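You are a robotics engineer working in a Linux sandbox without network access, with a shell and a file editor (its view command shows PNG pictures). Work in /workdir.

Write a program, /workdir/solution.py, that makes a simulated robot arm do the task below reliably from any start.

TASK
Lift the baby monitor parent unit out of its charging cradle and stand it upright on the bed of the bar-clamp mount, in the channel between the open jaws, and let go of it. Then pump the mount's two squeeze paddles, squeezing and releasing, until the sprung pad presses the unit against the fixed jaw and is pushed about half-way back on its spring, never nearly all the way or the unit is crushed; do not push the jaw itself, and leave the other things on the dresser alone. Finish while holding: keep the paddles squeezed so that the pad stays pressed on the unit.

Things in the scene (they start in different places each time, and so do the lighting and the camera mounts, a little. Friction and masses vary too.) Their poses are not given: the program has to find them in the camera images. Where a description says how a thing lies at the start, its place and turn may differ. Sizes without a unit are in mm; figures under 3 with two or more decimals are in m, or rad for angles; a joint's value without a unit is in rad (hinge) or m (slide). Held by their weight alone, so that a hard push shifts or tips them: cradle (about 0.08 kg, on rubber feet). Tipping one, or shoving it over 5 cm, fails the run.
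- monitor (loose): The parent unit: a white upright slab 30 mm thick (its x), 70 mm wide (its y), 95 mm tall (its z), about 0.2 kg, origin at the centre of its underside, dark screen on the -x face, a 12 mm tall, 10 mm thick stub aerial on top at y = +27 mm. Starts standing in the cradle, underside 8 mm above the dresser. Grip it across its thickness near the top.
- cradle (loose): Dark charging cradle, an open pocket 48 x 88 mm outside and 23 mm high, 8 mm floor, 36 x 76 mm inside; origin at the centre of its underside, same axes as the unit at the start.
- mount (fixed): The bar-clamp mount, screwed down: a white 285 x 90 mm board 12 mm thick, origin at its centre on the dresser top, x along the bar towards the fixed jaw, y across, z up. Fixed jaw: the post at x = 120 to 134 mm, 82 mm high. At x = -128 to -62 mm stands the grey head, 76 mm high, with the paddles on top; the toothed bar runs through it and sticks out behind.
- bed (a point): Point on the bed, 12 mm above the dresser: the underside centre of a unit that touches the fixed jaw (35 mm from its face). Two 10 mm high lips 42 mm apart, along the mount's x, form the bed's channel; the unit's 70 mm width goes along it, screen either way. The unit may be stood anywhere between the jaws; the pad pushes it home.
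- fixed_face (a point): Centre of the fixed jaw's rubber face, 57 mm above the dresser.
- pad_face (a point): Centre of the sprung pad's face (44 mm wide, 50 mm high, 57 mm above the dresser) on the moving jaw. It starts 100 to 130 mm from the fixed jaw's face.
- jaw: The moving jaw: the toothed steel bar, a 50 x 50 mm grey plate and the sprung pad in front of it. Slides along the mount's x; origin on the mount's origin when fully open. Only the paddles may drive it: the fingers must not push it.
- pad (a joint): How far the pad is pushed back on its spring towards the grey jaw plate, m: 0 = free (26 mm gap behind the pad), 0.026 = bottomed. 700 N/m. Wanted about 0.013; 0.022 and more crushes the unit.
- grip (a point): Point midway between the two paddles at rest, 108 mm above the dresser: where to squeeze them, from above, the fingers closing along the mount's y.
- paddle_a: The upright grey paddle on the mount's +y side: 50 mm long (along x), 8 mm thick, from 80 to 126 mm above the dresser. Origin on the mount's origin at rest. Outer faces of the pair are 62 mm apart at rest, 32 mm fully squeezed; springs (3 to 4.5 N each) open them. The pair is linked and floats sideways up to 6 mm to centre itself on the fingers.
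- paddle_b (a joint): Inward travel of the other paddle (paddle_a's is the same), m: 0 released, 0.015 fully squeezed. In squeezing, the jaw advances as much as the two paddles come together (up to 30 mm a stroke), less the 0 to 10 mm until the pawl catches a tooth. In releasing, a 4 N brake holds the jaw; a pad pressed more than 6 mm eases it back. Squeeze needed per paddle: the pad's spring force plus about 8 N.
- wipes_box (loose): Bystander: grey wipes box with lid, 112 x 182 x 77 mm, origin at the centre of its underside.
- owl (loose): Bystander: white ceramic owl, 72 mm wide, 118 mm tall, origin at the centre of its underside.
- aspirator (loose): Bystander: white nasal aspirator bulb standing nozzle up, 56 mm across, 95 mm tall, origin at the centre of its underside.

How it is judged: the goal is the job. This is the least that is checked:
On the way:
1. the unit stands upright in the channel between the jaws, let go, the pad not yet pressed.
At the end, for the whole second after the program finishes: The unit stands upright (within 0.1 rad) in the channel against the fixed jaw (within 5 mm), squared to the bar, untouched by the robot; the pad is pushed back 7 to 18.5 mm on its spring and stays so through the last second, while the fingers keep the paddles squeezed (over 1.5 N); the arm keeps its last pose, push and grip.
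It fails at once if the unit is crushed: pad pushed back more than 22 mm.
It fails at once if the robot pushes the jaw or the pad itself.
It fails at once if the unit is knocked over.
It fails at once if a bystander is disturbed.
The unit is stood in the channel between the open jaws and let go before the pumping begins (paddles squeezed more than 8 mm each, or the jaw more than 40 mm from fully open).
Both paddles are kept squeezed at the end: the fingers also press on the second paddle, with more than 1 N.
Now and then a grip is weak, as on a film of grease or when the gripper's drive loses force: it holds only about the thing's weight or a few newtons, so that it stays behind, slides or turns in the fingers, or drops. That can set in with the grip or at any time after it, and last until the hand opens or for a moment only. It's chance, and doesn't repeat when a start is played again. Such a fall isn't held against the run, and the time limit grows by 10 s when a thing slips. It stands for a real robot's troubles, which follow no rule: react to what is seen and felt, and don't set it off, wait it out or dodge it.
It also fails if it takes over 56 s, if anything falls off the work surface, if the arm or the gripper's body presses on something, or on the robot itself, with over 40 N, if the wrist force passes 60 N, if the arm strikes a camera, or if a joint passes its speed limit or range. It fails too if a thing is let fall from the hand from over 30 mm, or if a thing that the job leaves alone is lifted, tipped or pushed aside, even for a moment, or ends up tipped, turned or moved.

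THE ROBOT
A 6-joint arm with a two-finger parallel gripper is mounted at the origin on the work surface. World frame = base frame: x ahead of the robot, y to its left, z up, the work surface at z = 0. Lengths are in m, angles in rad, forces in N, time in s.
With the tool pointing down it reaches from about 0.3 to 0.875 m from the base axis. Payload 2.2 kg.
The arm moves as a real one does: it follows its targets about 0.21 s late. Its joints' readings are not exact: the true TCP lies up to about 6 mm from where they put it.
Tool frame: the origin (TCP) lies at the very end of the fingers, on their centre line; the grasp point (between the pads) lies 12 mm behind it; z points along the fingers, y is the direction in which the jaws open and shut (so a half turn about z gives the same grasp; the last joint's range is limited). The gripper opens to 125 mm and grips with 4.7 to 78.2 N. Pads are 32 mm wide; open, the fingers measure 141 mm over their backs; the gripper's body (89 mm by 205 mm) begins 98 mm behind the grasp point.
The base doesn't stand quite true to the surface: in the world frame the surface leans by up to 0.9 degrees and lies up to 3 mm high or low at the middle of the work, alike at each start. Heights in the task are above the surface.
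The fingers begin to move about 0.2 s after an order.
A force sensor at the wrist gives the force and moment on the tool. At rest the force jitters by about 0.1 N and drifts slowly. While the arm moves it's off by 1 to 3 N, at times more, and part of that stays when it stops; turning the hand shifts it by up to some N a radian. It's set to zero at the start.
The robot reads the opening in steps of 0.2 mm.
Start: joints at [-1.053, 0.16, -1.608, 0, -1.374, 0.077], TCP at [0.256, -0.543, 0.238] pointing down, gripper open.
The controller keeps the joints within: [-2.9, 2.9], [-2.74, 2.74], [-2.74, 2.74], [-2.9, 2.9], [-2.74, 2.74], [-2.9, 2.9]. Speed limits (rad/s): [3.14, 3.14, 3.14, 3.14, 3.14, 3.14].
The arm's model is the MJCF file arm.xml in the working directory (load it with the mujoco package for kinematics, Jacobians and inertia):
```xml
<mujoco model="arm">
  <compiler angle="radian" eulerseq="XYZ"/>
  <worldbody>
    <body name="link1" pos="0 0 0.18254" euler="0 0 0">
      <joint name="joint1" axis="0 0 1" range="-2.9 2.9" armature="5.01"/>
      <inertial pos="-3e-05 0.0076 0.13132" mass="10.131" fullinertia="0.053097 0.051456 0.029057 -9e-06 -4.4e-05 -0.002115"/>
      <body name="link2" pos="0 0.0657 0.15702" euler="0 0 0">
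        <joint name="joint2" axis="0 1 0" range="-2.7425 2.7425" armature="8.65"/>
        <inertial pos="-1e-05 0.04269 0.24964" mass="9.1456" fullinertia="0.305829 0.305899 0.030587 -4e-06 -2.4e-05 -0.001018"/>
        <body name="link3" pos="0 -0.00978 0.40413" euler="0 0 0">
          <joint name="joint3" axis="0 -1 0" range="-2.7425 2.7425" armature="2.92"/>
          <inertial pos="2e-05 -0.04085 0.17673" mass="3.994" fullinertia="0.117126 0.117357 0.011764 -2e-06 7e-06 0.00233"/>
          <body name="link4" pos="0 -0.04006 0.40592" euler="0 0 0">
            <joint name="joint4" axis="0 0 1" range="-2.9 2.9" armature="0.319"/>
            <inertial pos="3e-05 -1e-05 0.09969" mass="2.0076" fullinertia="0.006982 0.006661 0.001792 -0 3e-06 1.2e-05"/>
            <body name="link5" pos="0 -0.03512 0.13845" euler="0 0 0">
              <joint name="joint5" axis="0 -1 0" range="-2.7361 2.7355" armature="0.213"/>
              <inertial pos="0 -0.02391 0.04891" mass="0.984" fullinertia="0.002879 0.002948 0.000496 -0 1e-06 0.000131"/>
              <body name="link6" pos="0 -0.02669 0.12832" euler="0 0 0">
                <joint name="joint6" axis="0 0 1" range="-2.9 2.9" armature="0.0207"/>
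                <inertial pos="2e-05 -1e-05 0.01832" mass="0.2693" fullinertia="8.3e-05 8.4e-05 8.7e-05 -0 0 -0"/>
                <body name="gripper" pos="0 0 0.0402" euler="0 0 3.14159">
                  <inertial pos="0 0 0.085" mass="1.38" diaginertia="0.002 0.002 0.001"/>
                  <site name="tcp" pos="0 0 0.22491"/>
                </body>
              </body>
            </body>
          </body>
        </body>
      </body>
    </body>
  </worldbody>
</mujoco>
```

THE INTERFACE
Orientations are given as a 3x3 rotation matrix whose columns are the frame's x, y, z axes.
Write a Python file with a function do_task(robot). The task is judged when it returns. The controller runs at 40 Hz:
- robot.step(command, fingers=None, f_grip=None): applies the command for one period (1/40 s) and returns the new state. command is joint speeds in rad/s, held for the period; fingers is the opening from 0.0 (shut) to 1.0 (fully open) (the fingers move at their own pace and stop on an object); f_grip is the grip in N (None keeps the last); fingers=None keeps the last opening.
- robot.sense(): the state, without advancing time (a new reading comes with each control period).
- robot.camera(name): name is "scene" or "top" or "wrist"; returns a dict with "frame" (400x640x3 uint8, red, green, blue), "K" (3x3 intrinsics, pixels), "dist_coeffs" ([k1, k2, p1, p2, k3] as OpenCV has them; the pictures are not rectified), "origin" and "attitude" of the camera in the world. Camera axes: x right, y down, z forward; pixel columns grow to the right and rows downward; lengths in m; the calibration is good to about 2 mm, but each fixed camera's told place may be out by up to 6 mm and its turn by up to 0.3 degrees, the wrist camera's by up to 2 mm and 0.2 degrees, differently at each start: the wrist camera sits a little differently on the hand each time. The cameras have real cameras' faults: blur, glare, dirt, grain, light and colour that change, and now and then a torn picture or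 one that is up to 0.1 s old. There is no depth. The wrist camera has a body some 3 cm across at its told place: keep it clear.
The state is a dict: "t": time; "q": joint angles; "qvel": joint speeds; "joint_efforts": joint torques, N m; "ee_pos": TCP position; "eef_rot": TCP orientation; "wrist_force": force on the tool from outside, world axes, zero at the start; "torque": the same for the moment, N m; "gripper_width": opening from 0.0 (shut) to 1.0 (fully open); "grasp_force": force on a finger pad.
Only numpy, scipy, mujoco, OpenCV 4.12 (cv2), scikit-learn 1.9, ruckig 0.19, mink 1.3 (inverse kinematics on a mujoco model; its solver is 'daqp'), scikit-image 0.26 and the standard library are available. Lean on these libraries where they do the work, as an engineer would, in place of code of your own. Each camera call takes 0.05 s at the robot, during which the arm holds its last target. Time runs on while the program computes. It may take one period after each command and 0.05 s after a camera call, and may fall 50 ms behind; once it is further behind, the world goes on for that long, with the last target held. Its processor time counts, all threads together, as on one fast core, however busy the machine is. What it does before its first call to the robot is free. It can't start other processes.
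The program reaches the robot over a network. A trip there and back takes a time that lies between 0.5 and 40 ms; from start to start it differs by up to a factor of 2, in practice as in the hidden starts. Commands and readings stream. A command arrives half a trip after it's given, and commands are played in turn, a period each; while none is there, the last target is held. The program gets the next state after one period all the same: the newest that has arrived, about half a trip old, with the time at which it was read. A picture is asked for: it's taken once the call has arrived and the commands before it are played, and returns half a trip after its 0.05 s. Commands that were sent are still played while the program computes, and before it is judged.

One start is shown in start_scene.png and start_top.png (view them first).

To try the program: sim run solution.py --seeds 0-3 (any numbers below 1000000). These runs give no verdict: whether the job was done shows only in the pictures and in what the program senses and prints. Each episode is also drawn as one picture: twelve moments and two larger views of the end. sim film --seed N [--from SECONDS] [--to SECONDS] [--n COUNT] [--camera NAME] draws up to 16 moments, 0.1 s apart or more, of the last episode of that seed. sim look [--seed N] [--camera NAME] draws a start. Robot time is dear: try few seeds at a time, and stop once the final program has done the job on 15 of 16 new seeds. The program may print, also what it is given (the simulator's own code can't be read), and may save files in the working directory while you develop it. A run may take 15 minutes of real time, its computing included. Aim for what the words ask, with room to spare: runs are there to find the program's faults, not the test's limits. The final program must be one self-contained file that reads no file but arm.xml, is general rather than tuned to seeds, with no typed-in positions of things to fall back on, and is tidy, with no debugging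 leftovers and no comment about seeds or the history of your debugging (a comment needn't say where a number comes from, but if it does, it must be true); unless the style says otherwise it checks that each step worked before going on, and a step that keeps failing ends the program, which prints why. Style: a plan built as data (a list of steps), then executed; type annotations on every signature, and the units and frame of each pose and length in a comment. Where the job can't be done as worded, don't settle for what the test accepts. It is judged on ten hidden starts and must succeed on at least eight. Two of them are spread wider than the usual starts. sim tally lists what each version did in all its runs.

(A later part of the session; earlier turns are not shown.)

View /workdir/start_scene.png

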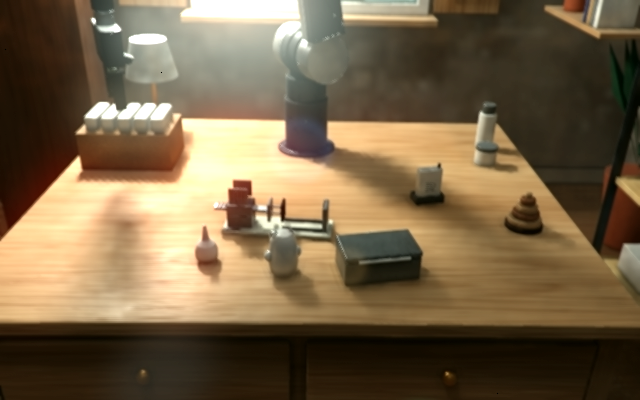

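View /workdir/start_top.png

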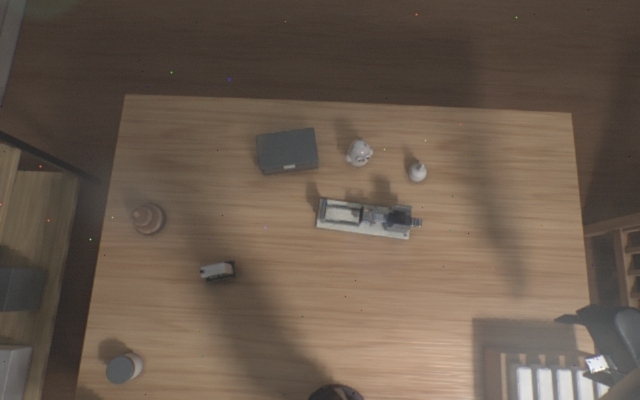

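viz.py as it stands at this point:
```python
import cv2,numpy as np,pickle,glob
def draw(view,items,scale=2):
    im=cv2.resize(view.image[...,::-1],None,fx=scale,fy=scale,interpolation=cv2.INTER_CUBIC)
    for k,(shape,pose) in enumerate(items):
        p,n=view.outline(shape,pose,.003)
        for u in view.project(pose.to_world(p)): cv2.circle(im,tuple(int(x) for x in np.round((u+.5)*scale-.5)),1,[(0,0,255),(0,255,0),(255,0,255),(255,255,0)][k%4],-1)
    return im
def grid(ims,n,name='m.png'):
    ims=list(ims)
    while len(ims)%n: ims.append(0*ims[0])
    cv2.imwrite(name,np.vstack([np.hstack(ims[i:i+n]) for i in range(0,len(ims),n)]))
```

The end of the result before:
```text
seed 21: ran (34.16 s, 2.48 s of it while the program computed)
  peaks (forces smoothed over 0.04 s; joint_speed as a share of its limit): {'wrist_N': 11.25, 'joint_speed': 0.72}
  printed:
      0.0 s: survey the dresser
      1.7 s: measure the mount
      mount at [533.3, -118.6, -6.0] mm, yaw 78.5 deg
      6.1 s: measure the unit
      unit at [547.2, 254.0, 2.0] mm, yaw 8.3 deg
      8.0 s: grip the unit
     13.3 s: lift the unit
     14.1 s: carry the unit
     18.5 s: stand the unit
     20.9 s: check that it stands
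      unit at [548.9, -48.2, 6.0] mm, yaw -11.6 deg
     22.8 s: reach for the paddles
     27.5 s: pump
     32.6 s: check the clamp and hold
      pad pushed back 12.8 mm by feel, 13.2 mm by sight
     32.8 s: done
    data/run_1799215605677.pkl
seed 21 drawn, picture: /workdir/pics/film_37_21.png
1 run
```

```bash
cd /workdir; md5sum solution.py; sim run solution.py --seeds 100-107 > outA.txt; grep -E "^seed.*ran|peaks|failed|Giving|pad pushed|done|Error|Trace| at \[" outA.txt | sed 's/(forces smoothed.*limit)//' | cut -c1-140; grep drawn outA.txt
```

```text
3d49c0151ca35b3dfbe2671eaa6bd1b4  solution.py
seed 100: ran (26.22 s, 2.38 s of it while the program computed)
  peaks : {'wrist_N': 14.59, 'joint_speed': 0.43}
      mount at [450.1, 28.6, -5.1] mm, yaw 77.1 deg
      unit at [432.6, 254.2, 3.7] mm, yaw -6.7 deg
      unit at [467.4, 99.4, 6.9] mm, yaw -13.2 deg
      pad pushed back 11.7 mm by feel, 12.5 mm by sight
     24.9 s: done
seed 101: ran (29.97 s, 2.53 s of it while the program computed)
  peaks : {'wrist_N': 9.14, 'joint_speed': 0.35}
      mount at [630.3, -103.5, -8.0] mm, yaw 93.0 deg
      unit at [534.5, 274.9, -2.2] mm, yaw 6.1 deg
      unit at [626.0, -31.3, 4.0] mm, yaw 2.7 deg
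      pad pushed back 12.3 mm by feel, 12.5 mm by sight
     28.7 s: done
seed 102: ran (28.63 s, 2.38 s of it while the program computed)
  peaks : {'wrist_N': 10.47, 'joint_speed': 0.48}
      mount at [567.5, -106.5, -10.0] mm, yaw 84.5 deg
      unit at [495.0, 185.1, 0.5] mm, yaw -28.8 deg
      unit at [575.0, -34.6, 2.0] mm, yaw -6.2 deg
      pad pushed back 12.7 mm by feel, 13.0 mm by sight
     27.3 s: done
seed 103: ran (29.0 s, 2.52 s of it while the program computed)
  peaks : {'wrist_N': 13.38, 'joint_speed': 0.38}
      mount at [448.4, -183.1, -7.1] mm, yaw 100.4 deg
      unit at [421.5, 281.4, 3.7] mm, yaw 5.6 deg
      unit at [435.8, -111.9, 4.9] mm, yaw 10.5 deg
      pad pushed back 11.8 mm by feel, 12.2 mm by sight
     27.7 s: done
seed 104: ran (29.66 s, 2.47 s of it while the program computed)
  peaks : {'wrist_N': 10.57, 'joint_speed': 0.32}
      mount at [614.1, -48.8, -7.8] mm, yaw 79.6 deg
      unit at [590.2, 245.5, -0.5] mm, yaw 0.4 deg
      unit at [628.1, 21.1, 4.2] mm, yaw -11.3 deg
      pad pushed back 12.4 mm by feel, 12.0 mm by sight
     28.3 s: done
seed 105: ran (29.73 s, 2.43 s of it while the program computed)
  peaks : {'wrist_N': 10.61, 'joint_speed': 0.32}
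      mount at [578.5, -41.0, -7.9] mm, yaw 90.5 deg
      unit at [571.9, 285.8, 1.5] mm, yaw -4.1 deg
      unit at [577.2, 31.4, 4.1] mm, yaw 0.4 deg
      pad pushed back 12.7 mm by feel, 13.2 mm by sight
     28.4 s: done
seed 106: ran (27.37 s, 2.53 s of it while the program computed)
  peaks : {'wrist_N': 9.2, 'joint_speed': 0.33}
      mount at [676.1, -24.1, -7.8] mm, yaw 89.2 deg
      unit at [408.0, 218.1, -2.1] mm, yaw 1.5 deg
      unit at [677.5, 48.0, 4.2] mm, yaw -0.7 deg
      pad pushed back 11.5 mm by feel, 12.2 mm by sight
     26.1 s: done
seed 107: ran (30.22 s, 2.57 s of it while the program computed)
  peaks : {'wrist_N': 12.71, 'joint_speed': 0.36}
      mount at [665.5, -79.7, -8.2] mm, yaw 97.2 deg
      unit at [385.8, 275.2, -3.2] mm, yaw 21.4 deg
      unit at [655.7, -7.0, 3.8] mm, yaw 6.7 deg
      pad pushed back 12.4 mm by feel, 12.0 mm by sight
     28.9 s: done
seed 100 drawn, picture: /workdir/pics/film_45_100.png
seed 101 drawn, picture: /workdir/pics/film_45_101.png
seed 102 drawn, picture: /workdir/pics/film_45_102.png
seed 103 drawn, picture: /workdir/pics/film_45_103.png
seed 104 drawn, picture: /workdir/pics/film_45_104.png
seed 105 drawn, picture: /workdir/pics/film_45_105.png
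seed 106 drawn, picture: /workdir/pics/film_45_106.png
seed 107 drawn, picture: /workdir/pics/film_45_107.png
```

```bash
cd /workdir; sim run solution.py --seeds 108-115 > outB.txt; grep -E "^seed.*ran|peaks|failed|Giving|pad pushed|done|Error|Trace| at \[" outB.txt | sed 's/(forces smoothed.*limit)//' | cut -c1-140; python - <<'E'
import cv2,re,numpy as np
from viz import grid
for k,o in enumerate(('outA.txt','outB.txt')):
    fs=re.findall(r'picture: (\S+)',open(o).read()); ims=[]
    for f in fs:
        im=cv2.imread(f); a=im[675:,:600][:300,150:450]; b=cv2.resize(im[675:,600:][80:330,60:480],(504,300)); s=cv2.resize(im[0:225,0:300][60:200,40:280],(514,300)); e=cv2.resize(im[450:675,900:1200][60:200,40:280],(514,300))
        r=np.hstack([s,e,a,b]); cv2.putText(r,f[-7:-4],(5,25),0,.9,(0,0,255),2); ims.append(r)
    grid(ims,1,'end%d.png'%k)
E
```

View /workdir/end0.png

View /workdir/end1.png

```text
seed 108: ran (29.87 s, 2.52 s of it while the program computed)
  peaks : {'wrist_N': 11.13, 'joint_speed': 0.37}
      mount at [534.5, -139.1, -7.2] mm, yaw 86.0 deg
      unit at [465.7, 223.3, -2.6] mm, yaw -13.7 deg
      unit at [540.0, -67.8, 4.8] mm, yaw -3.9 deg
      pad pushed back 12.3 mm by feel, 12.5 mm by sight
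     28.6 s: done
seed 109: ran (29.47 s, 2.62 s of it while the program computed)
  peaks : {'wrist_N': 14.32, 'joint_speed': 0.34}
      mount at [636.8, -105.8, -7.5] mm, yaw 85.3 deg
      unit at [440.0, 226.3, -2.3] mm, yaw 18.5 deg
      unit at [643.6, -33.8, 4.5] mm, yaw -5.4 deg
      pad pushed back 12.7 mm by feel, 13.0 mm by sight
     28.1 s: done
seed 110: ran (29.75 s, 2.61 s of it while the program computed)
  peaks : {'wrist_N': 9.64, 'joint_speed': 0.38}
      mount at [539.1, -47.5, -6.9] mm, yaw 90.2 deg
      unit at [532.6, 253.4, 2.5] mm, yaw -14.1 deg
      unit at [538.6, 25.0, 5.1] mm, yaw -0.1 deg
      pad pushed back 12.3 mm by feel, 12.0 mm by sight
     28.4 s: done
seed 111: ran (28.49 s, 2.48 s of it while the program computed)
  peaks : {'wrist_N': 11.35, 'joint_speed': 0.58}
      mount at [487.4, -32.5, -5.9] mm, yaw 94.9 deg
      unit at [596.9, 242.8, 2.6] mm, yaw -41.4 deg
      unit at [481.7, 39.8, 6.1] mm, yaw 5.0 deg
      pad pushed back 11.7 mm by feel, 12.5 mm by sight
     27.2 s: done
seed 112: ran (29.81 s, 2.52 s of it while the program computed)
  peaks : {'wrist_N': 14.54, 'joint_speed': 0.39}
      mount at [430.8, -117.3, -5.1] mm, yaw 76.5 deg
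      unit at [512.1, 151.0, 2.3] mm, yaw 10.7 deg
      unit at [448.5, -46.6, 6.9] mm, yaw -13.5 deg
      pad pushed back 12.3 mm by feel, 12.2 mm by sight
     28.5 s: done
seed 113: ran (29.77 s, 2.44 s of it while the program computed)
  peaks : {'wrist_N': 14.36, 'joint_speed': 0.39}
      mount at [452.9, 17.8, -5.3] mm, yaw 93.3 deg
      unit at [420.4, 333.7, 5.0] mm, yaw 26.6 deg
      unit at [449.5, 90.6, 6.7] mm, yaw 3.4 deg
      pad pushed back 12.3 mm by feel, 12.2 mm by sight
     28.4 s: done
seed 114: ran (31.02 s, 2.52 s of it while the program computed)
  peaks : {'wrist_N': 10.35, 'joint_speed': 0.63}
      mount at [549.7, -216.5, -9.4] mm, yaw 96.1 deg
      unit at [545.4, 244.6, -5.3] mm, yaw -41.9 deg
      unit at [541.6, -142.9, 2.6] mm, yaw 6.3 deg
      pad pushed back 12.7 mm by feel, 13.2 mm by sight
     29.7 s: done
seed 115: ran (32.33 s, 2.58 s of it while the program computed)
  peaks : {'wrist_N': 13.06, 'joint_speed': 0.38}
      mount at [514.2, -155.8, -9.5] mm, yaw 99.3 deg
      unit at [519.1, 195.0, -3.6] mm, yaw -2.1 deg
      unit at [502.9, -85.2, 2.5] mm, yaw 9.2 deg
      pad pushed back 12.7 mm by feel, 13.5 mm by sight
     31.0 s: done
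```

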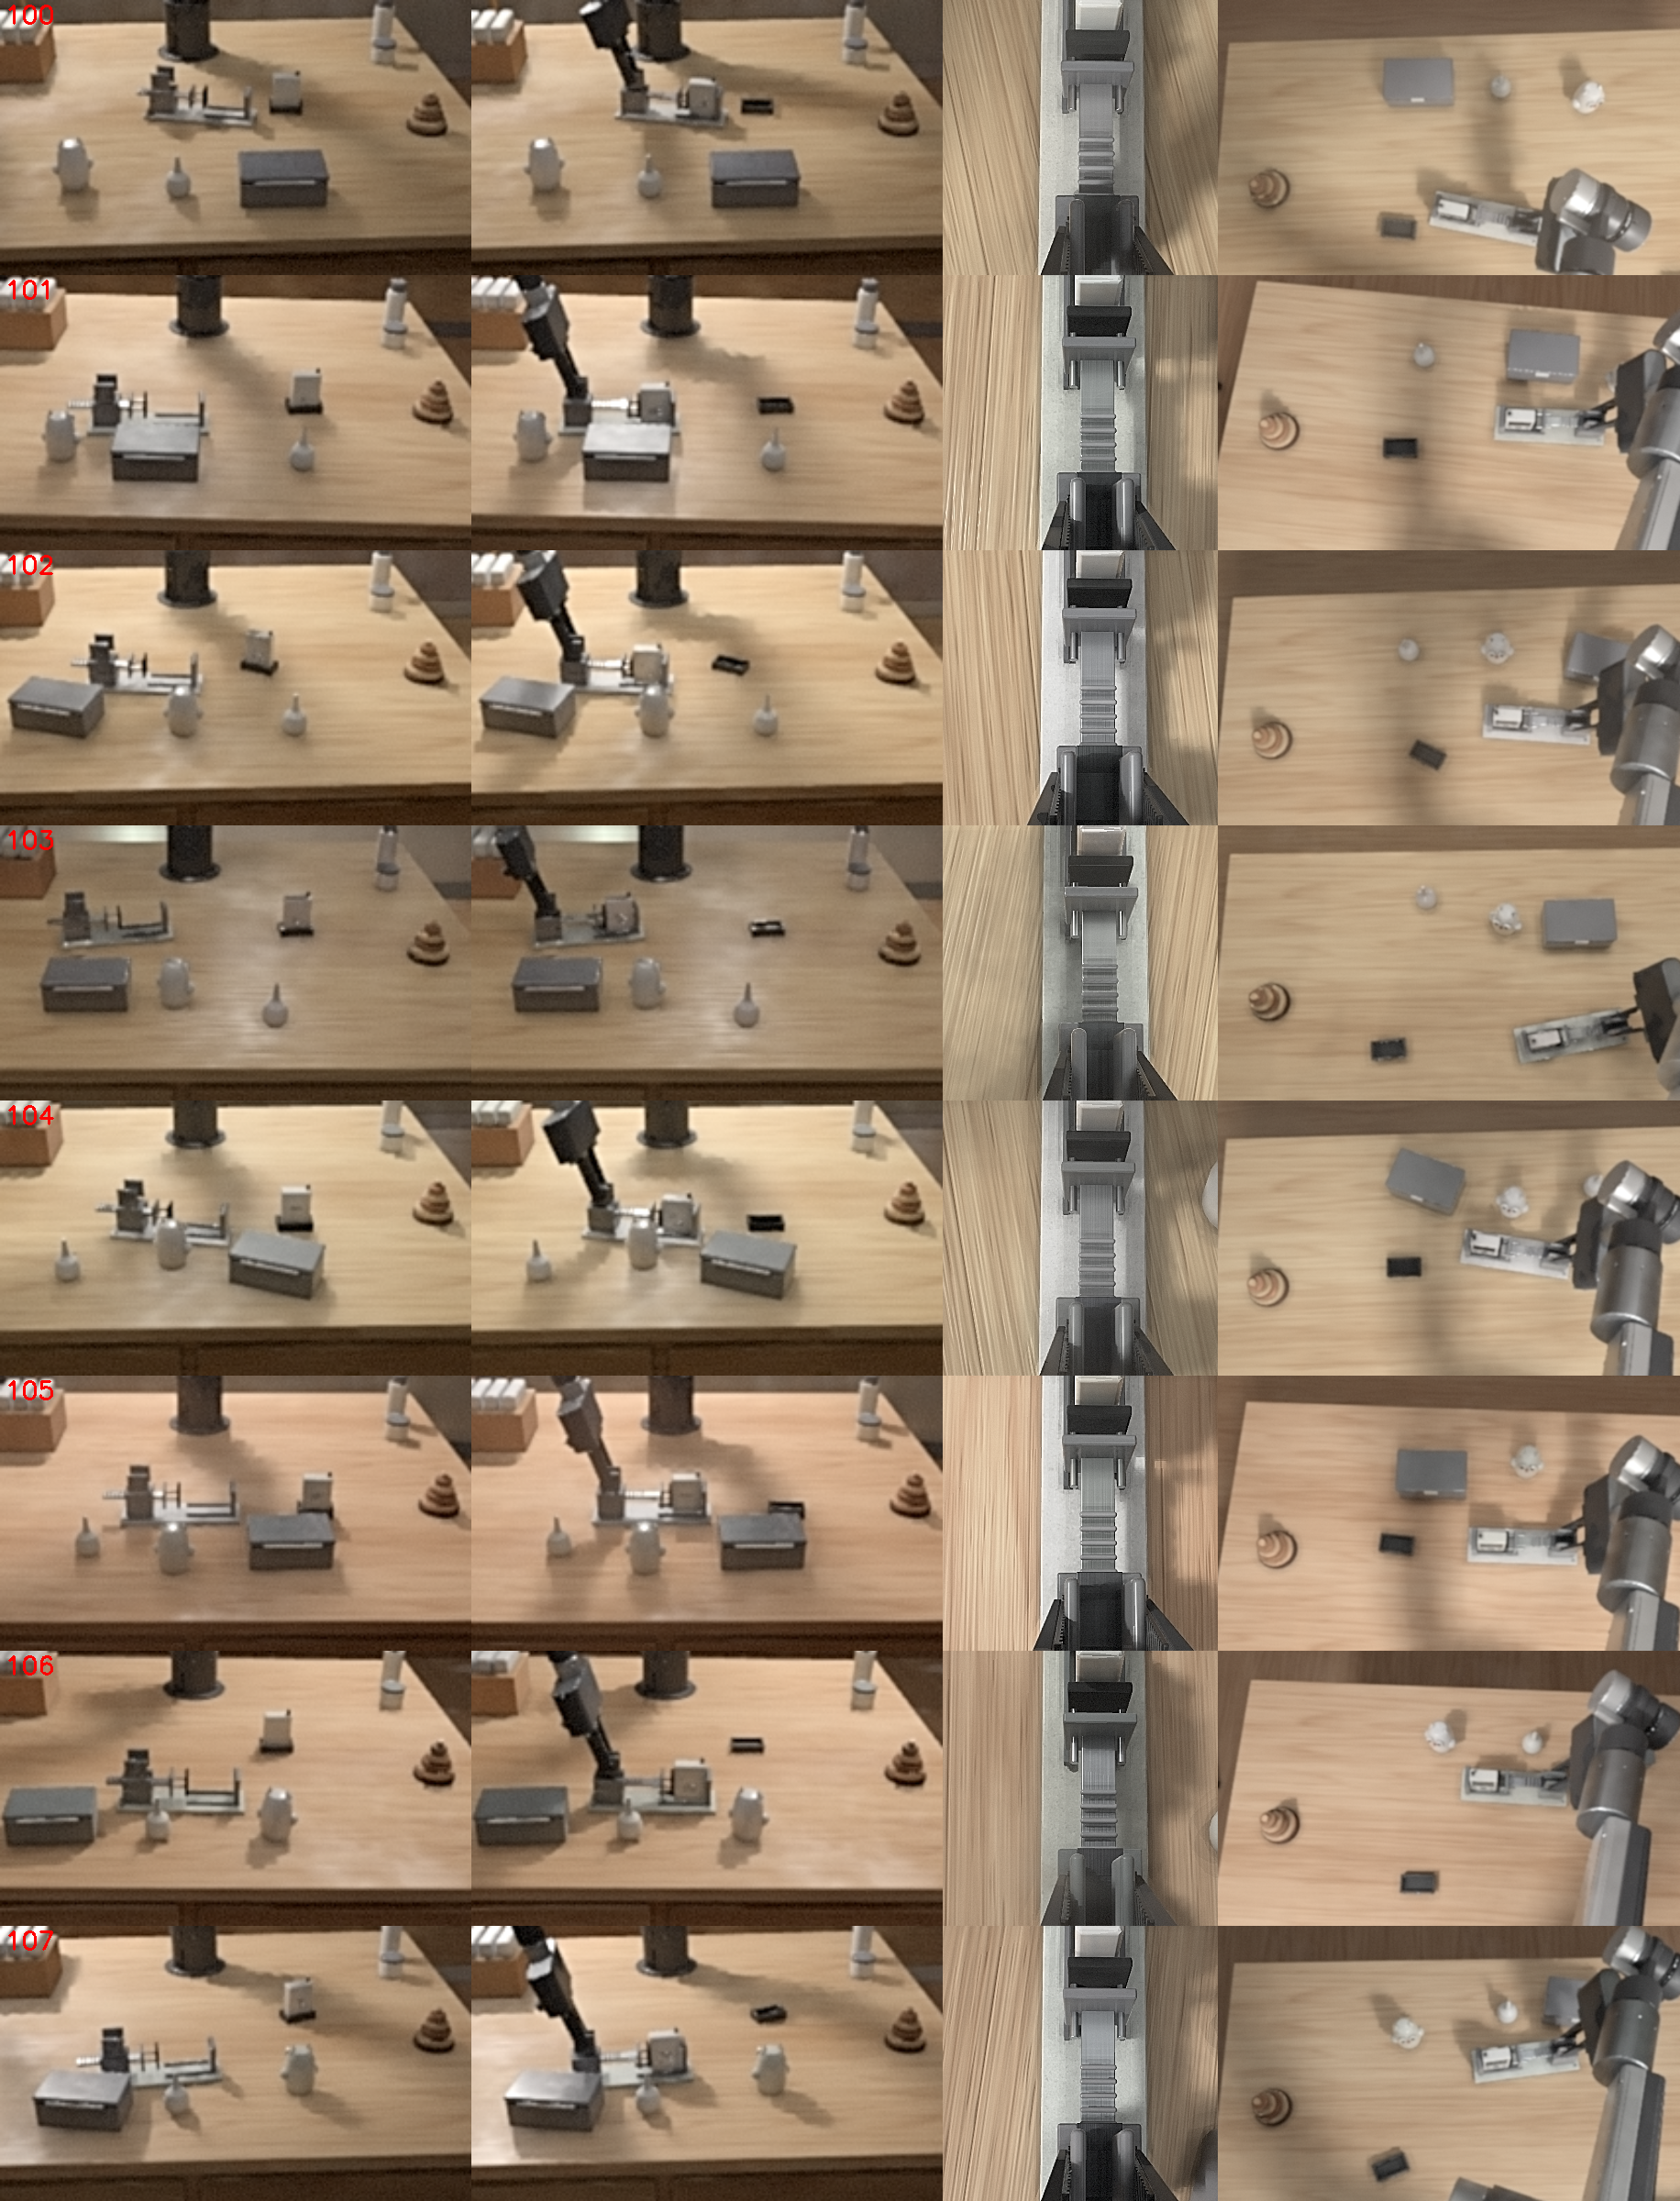

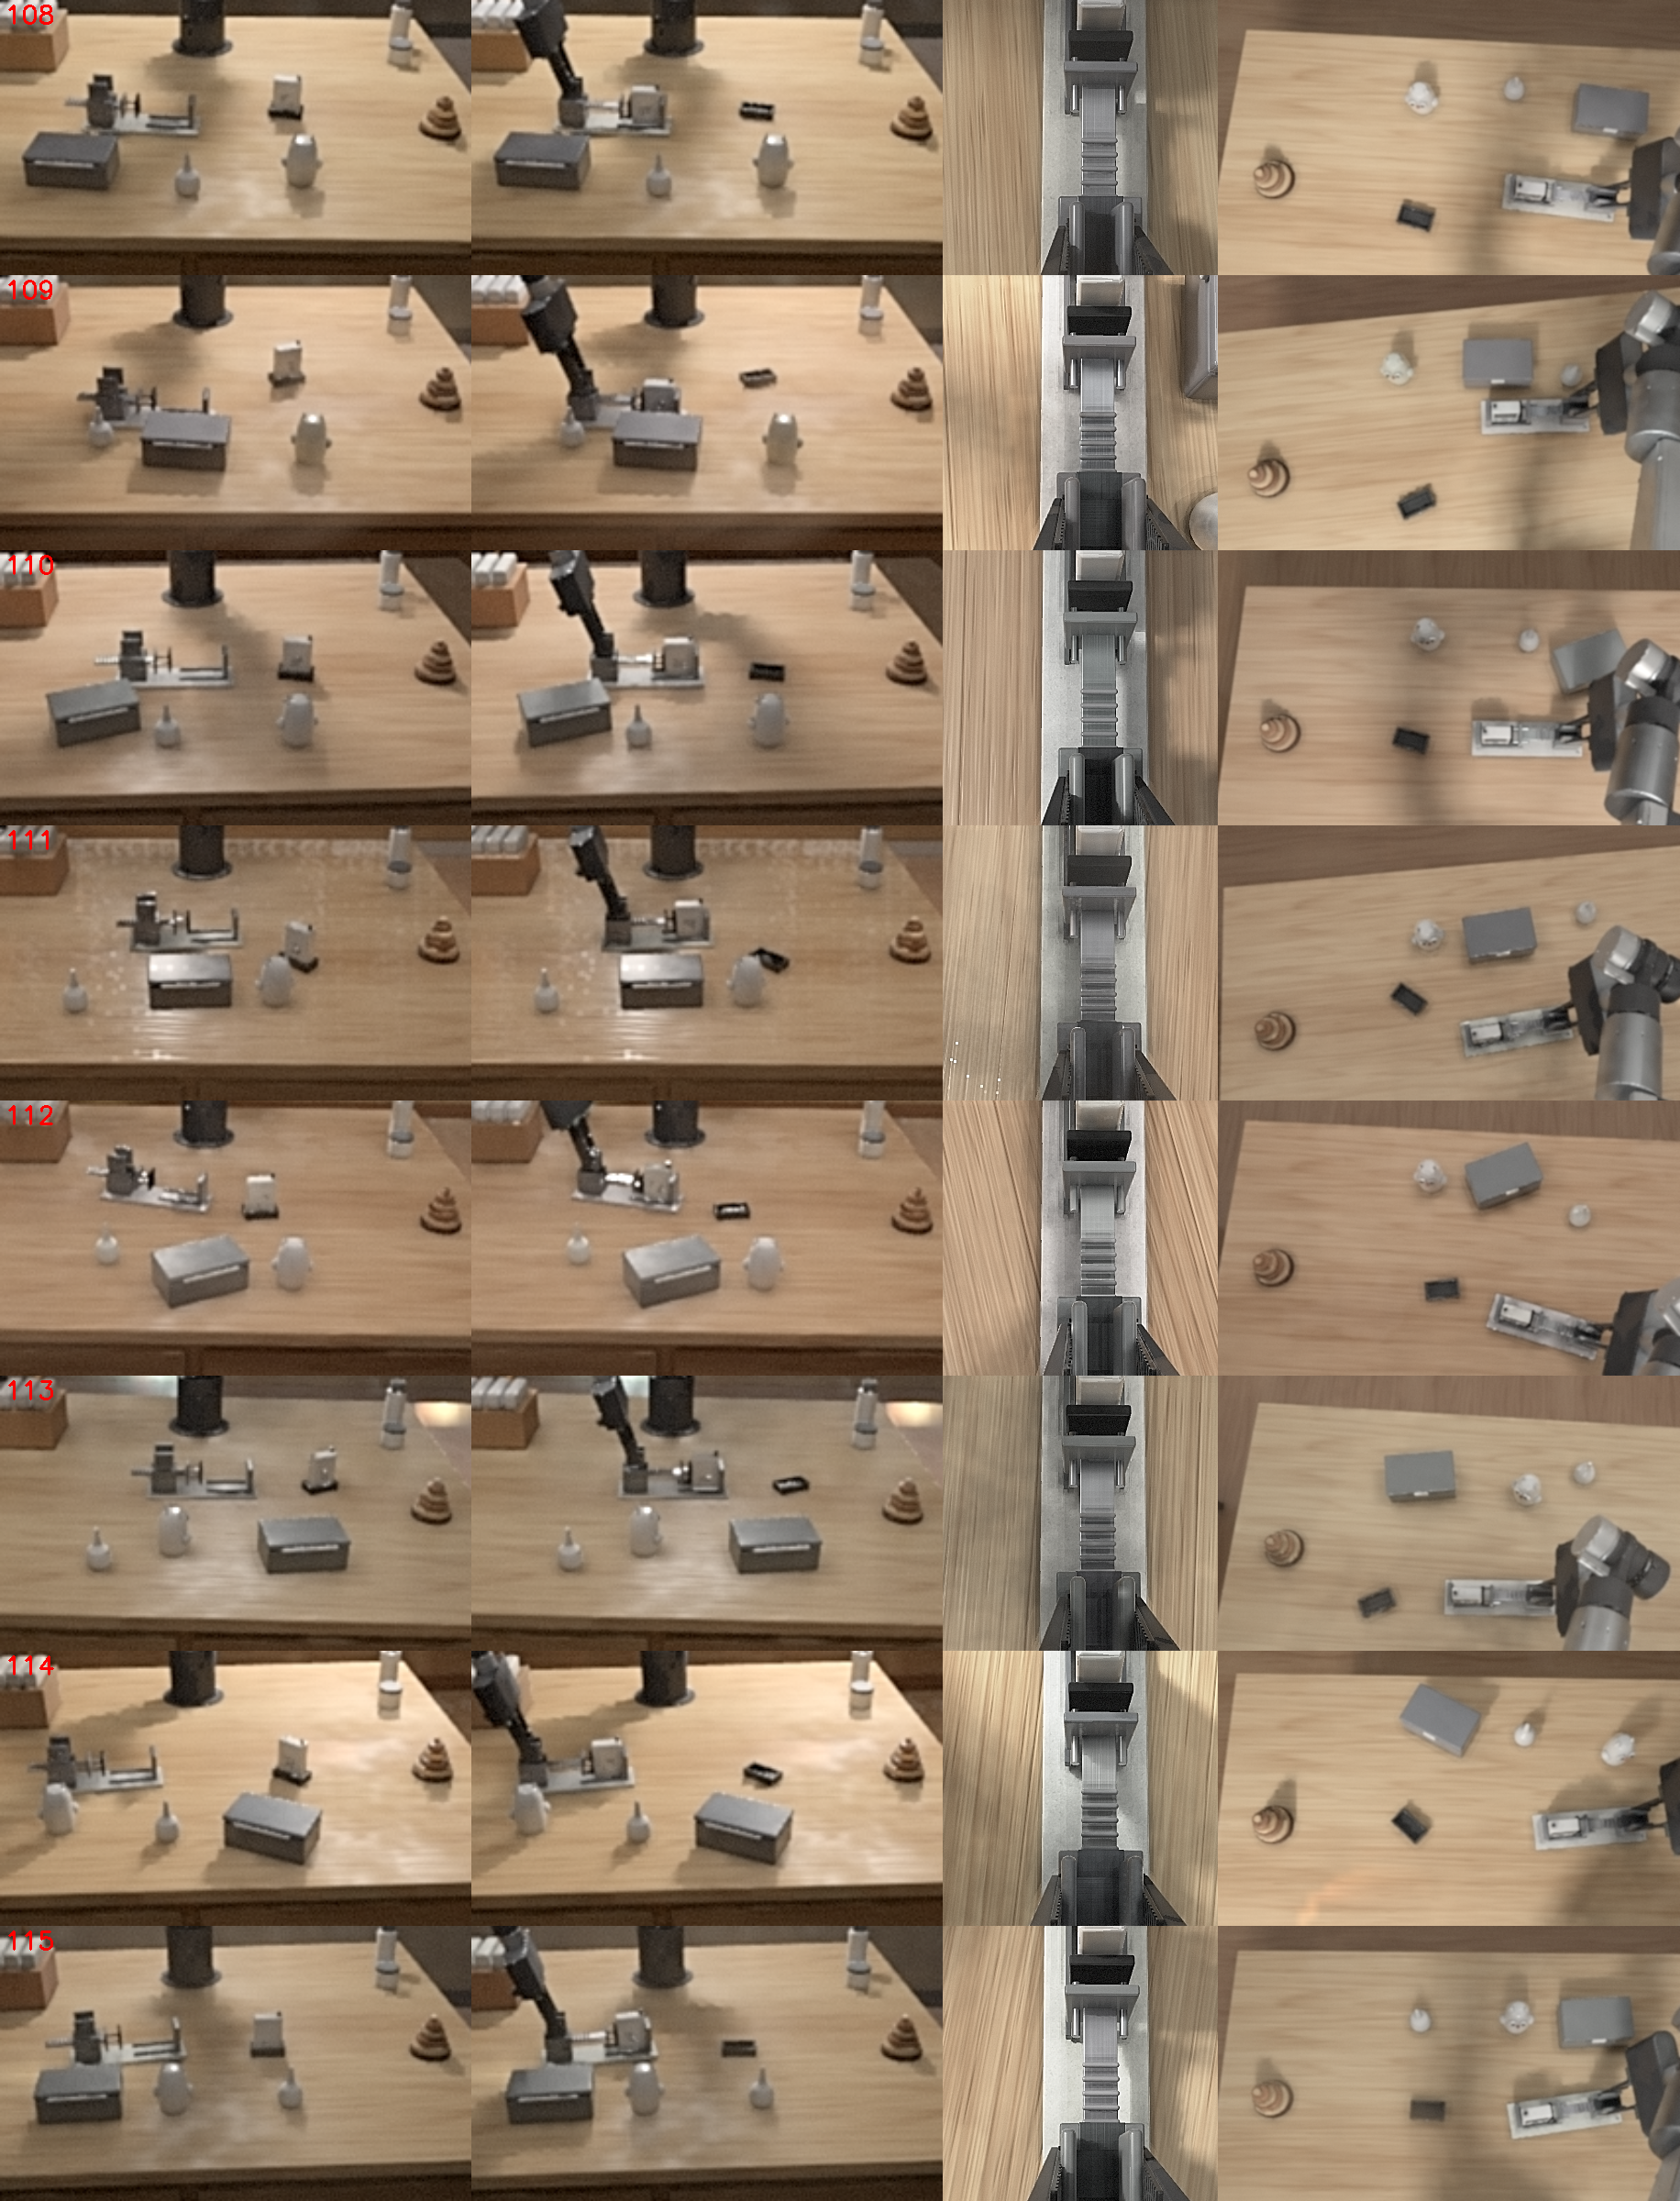

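```bash
cd /workdir; mkdir -p dev; mv p[1-5]_*.py t[0-9]*.py f[0-9].py dev.py inj.py rec.py vis.py viz.py show.py ortho.py meas.py probe.py survey.py *.sh m*.png end*.png out*.txt data dev/; rm -rf __pycache__; md5sum solution.py; python - <<'E'
import ast
src=open('solution.py').read(); t=ast.parse(src)
print('unannotated:',[f.name for f in ast.walk(t) if isinstance(f,ast.FunctionDef) and (f.returns is None or any(a.annotation is None and a.arg!='self' for a in f.args.args))])
names={n.id for n in ast.walk(t) if isinstance(n,ast.Name) and isinstance(n.ctx,ast.Load)}|{n.attr for n in ast.walk(t) if isinstance(n,ast.Attribute)}
print('unused:',[x for x in [a.asname or a.name for n in t.body if isinstance(n,(ast.Import,ast.ImportFrom)) for a in n.names]+[f.name for f in ast.walk(t) if isinstance(f,ast.FunctionDef)] if x not in names])
E
grep -n -i -E "seed|debug|pickle|open\(" solution.py; wc -l solution.py; sim tally | tail -25; ls
```

```text
3d49c0151ca35b3dfbe2671eaa6bd1b4  solution.py
unannotated: []
unused: ['annotations', 'do_task', '__init__', '__init__', '__init__', '__init__']
936 solution.py
versions 1-4: 15 runs
version 5, dev.py: 2 runs, on seeds 1-2; peak wrist force 16 N, highest fall 0 mm, largest shift of a thing to be left alone 2 mm
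version 6, dev.py: 4 runs, on seeds 3-6; peak wrist force 16 N, highest fall 0 mm, largest shift of a thing to be left alone 2 mm
version 7, dev.py: 8 runs, on seeds 7-14; peak wrist force 19 N, highest fall 0 mm, largest shift of a thing to be left alone 3 mm
version 8, f1.py: 1 runs, on seeds 15; peak wrist force 16 N, highest fall 0 mm, largest shift of a thing to be left alone 7 mm
version 9, f2.py: 1 runs, on seeds 16; peak wrist force 13 N, highest fall 0 mm, largest shift of a thing to be left alone 1 mm
version 10, f1.py: 1 runs, on seeds 17; peak wrist force 27 N, highest fall 0 mm, largest shift of a thing to be left alone 2 mm
version 11, f2.py: 1 runs, on seeds 18; peak wrist force 4 N, highest fall 9 mm, largest shift of a thing to be left alone 0 mm
version 12, f3.py: 1 runs, on seeds 19; peak wrist force 26 N, highest fall 3 mm, largest shift of a thing to be left alone 3 mm
version 13, f4.py: 1 runs, on seeds 20; peak wrist force 10 N, highest fall 0 mm, largest shift of a thing to be left alone 1 mm
version 14, f5.py: 1 runs, on seeds 21; peak wrist force 11 N, highest fall 0 mm, largest shift of a thing to be left alone 1 mm
version 15, f5.py: 1 runs, on seeds 21; peak wrist force 11 N, highest fall 0 mm, largest shift of a thing to be left alone 1 mm
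version 16, solution.py as it stands: 16 runs, on seeds 100-115; peak wrist force 15 N, highest fall 0 mm, largest shift of a thing to be left alone 2 mm
arm.xml
dev
pics
solution.py
start_scene.png
start_top.png
```

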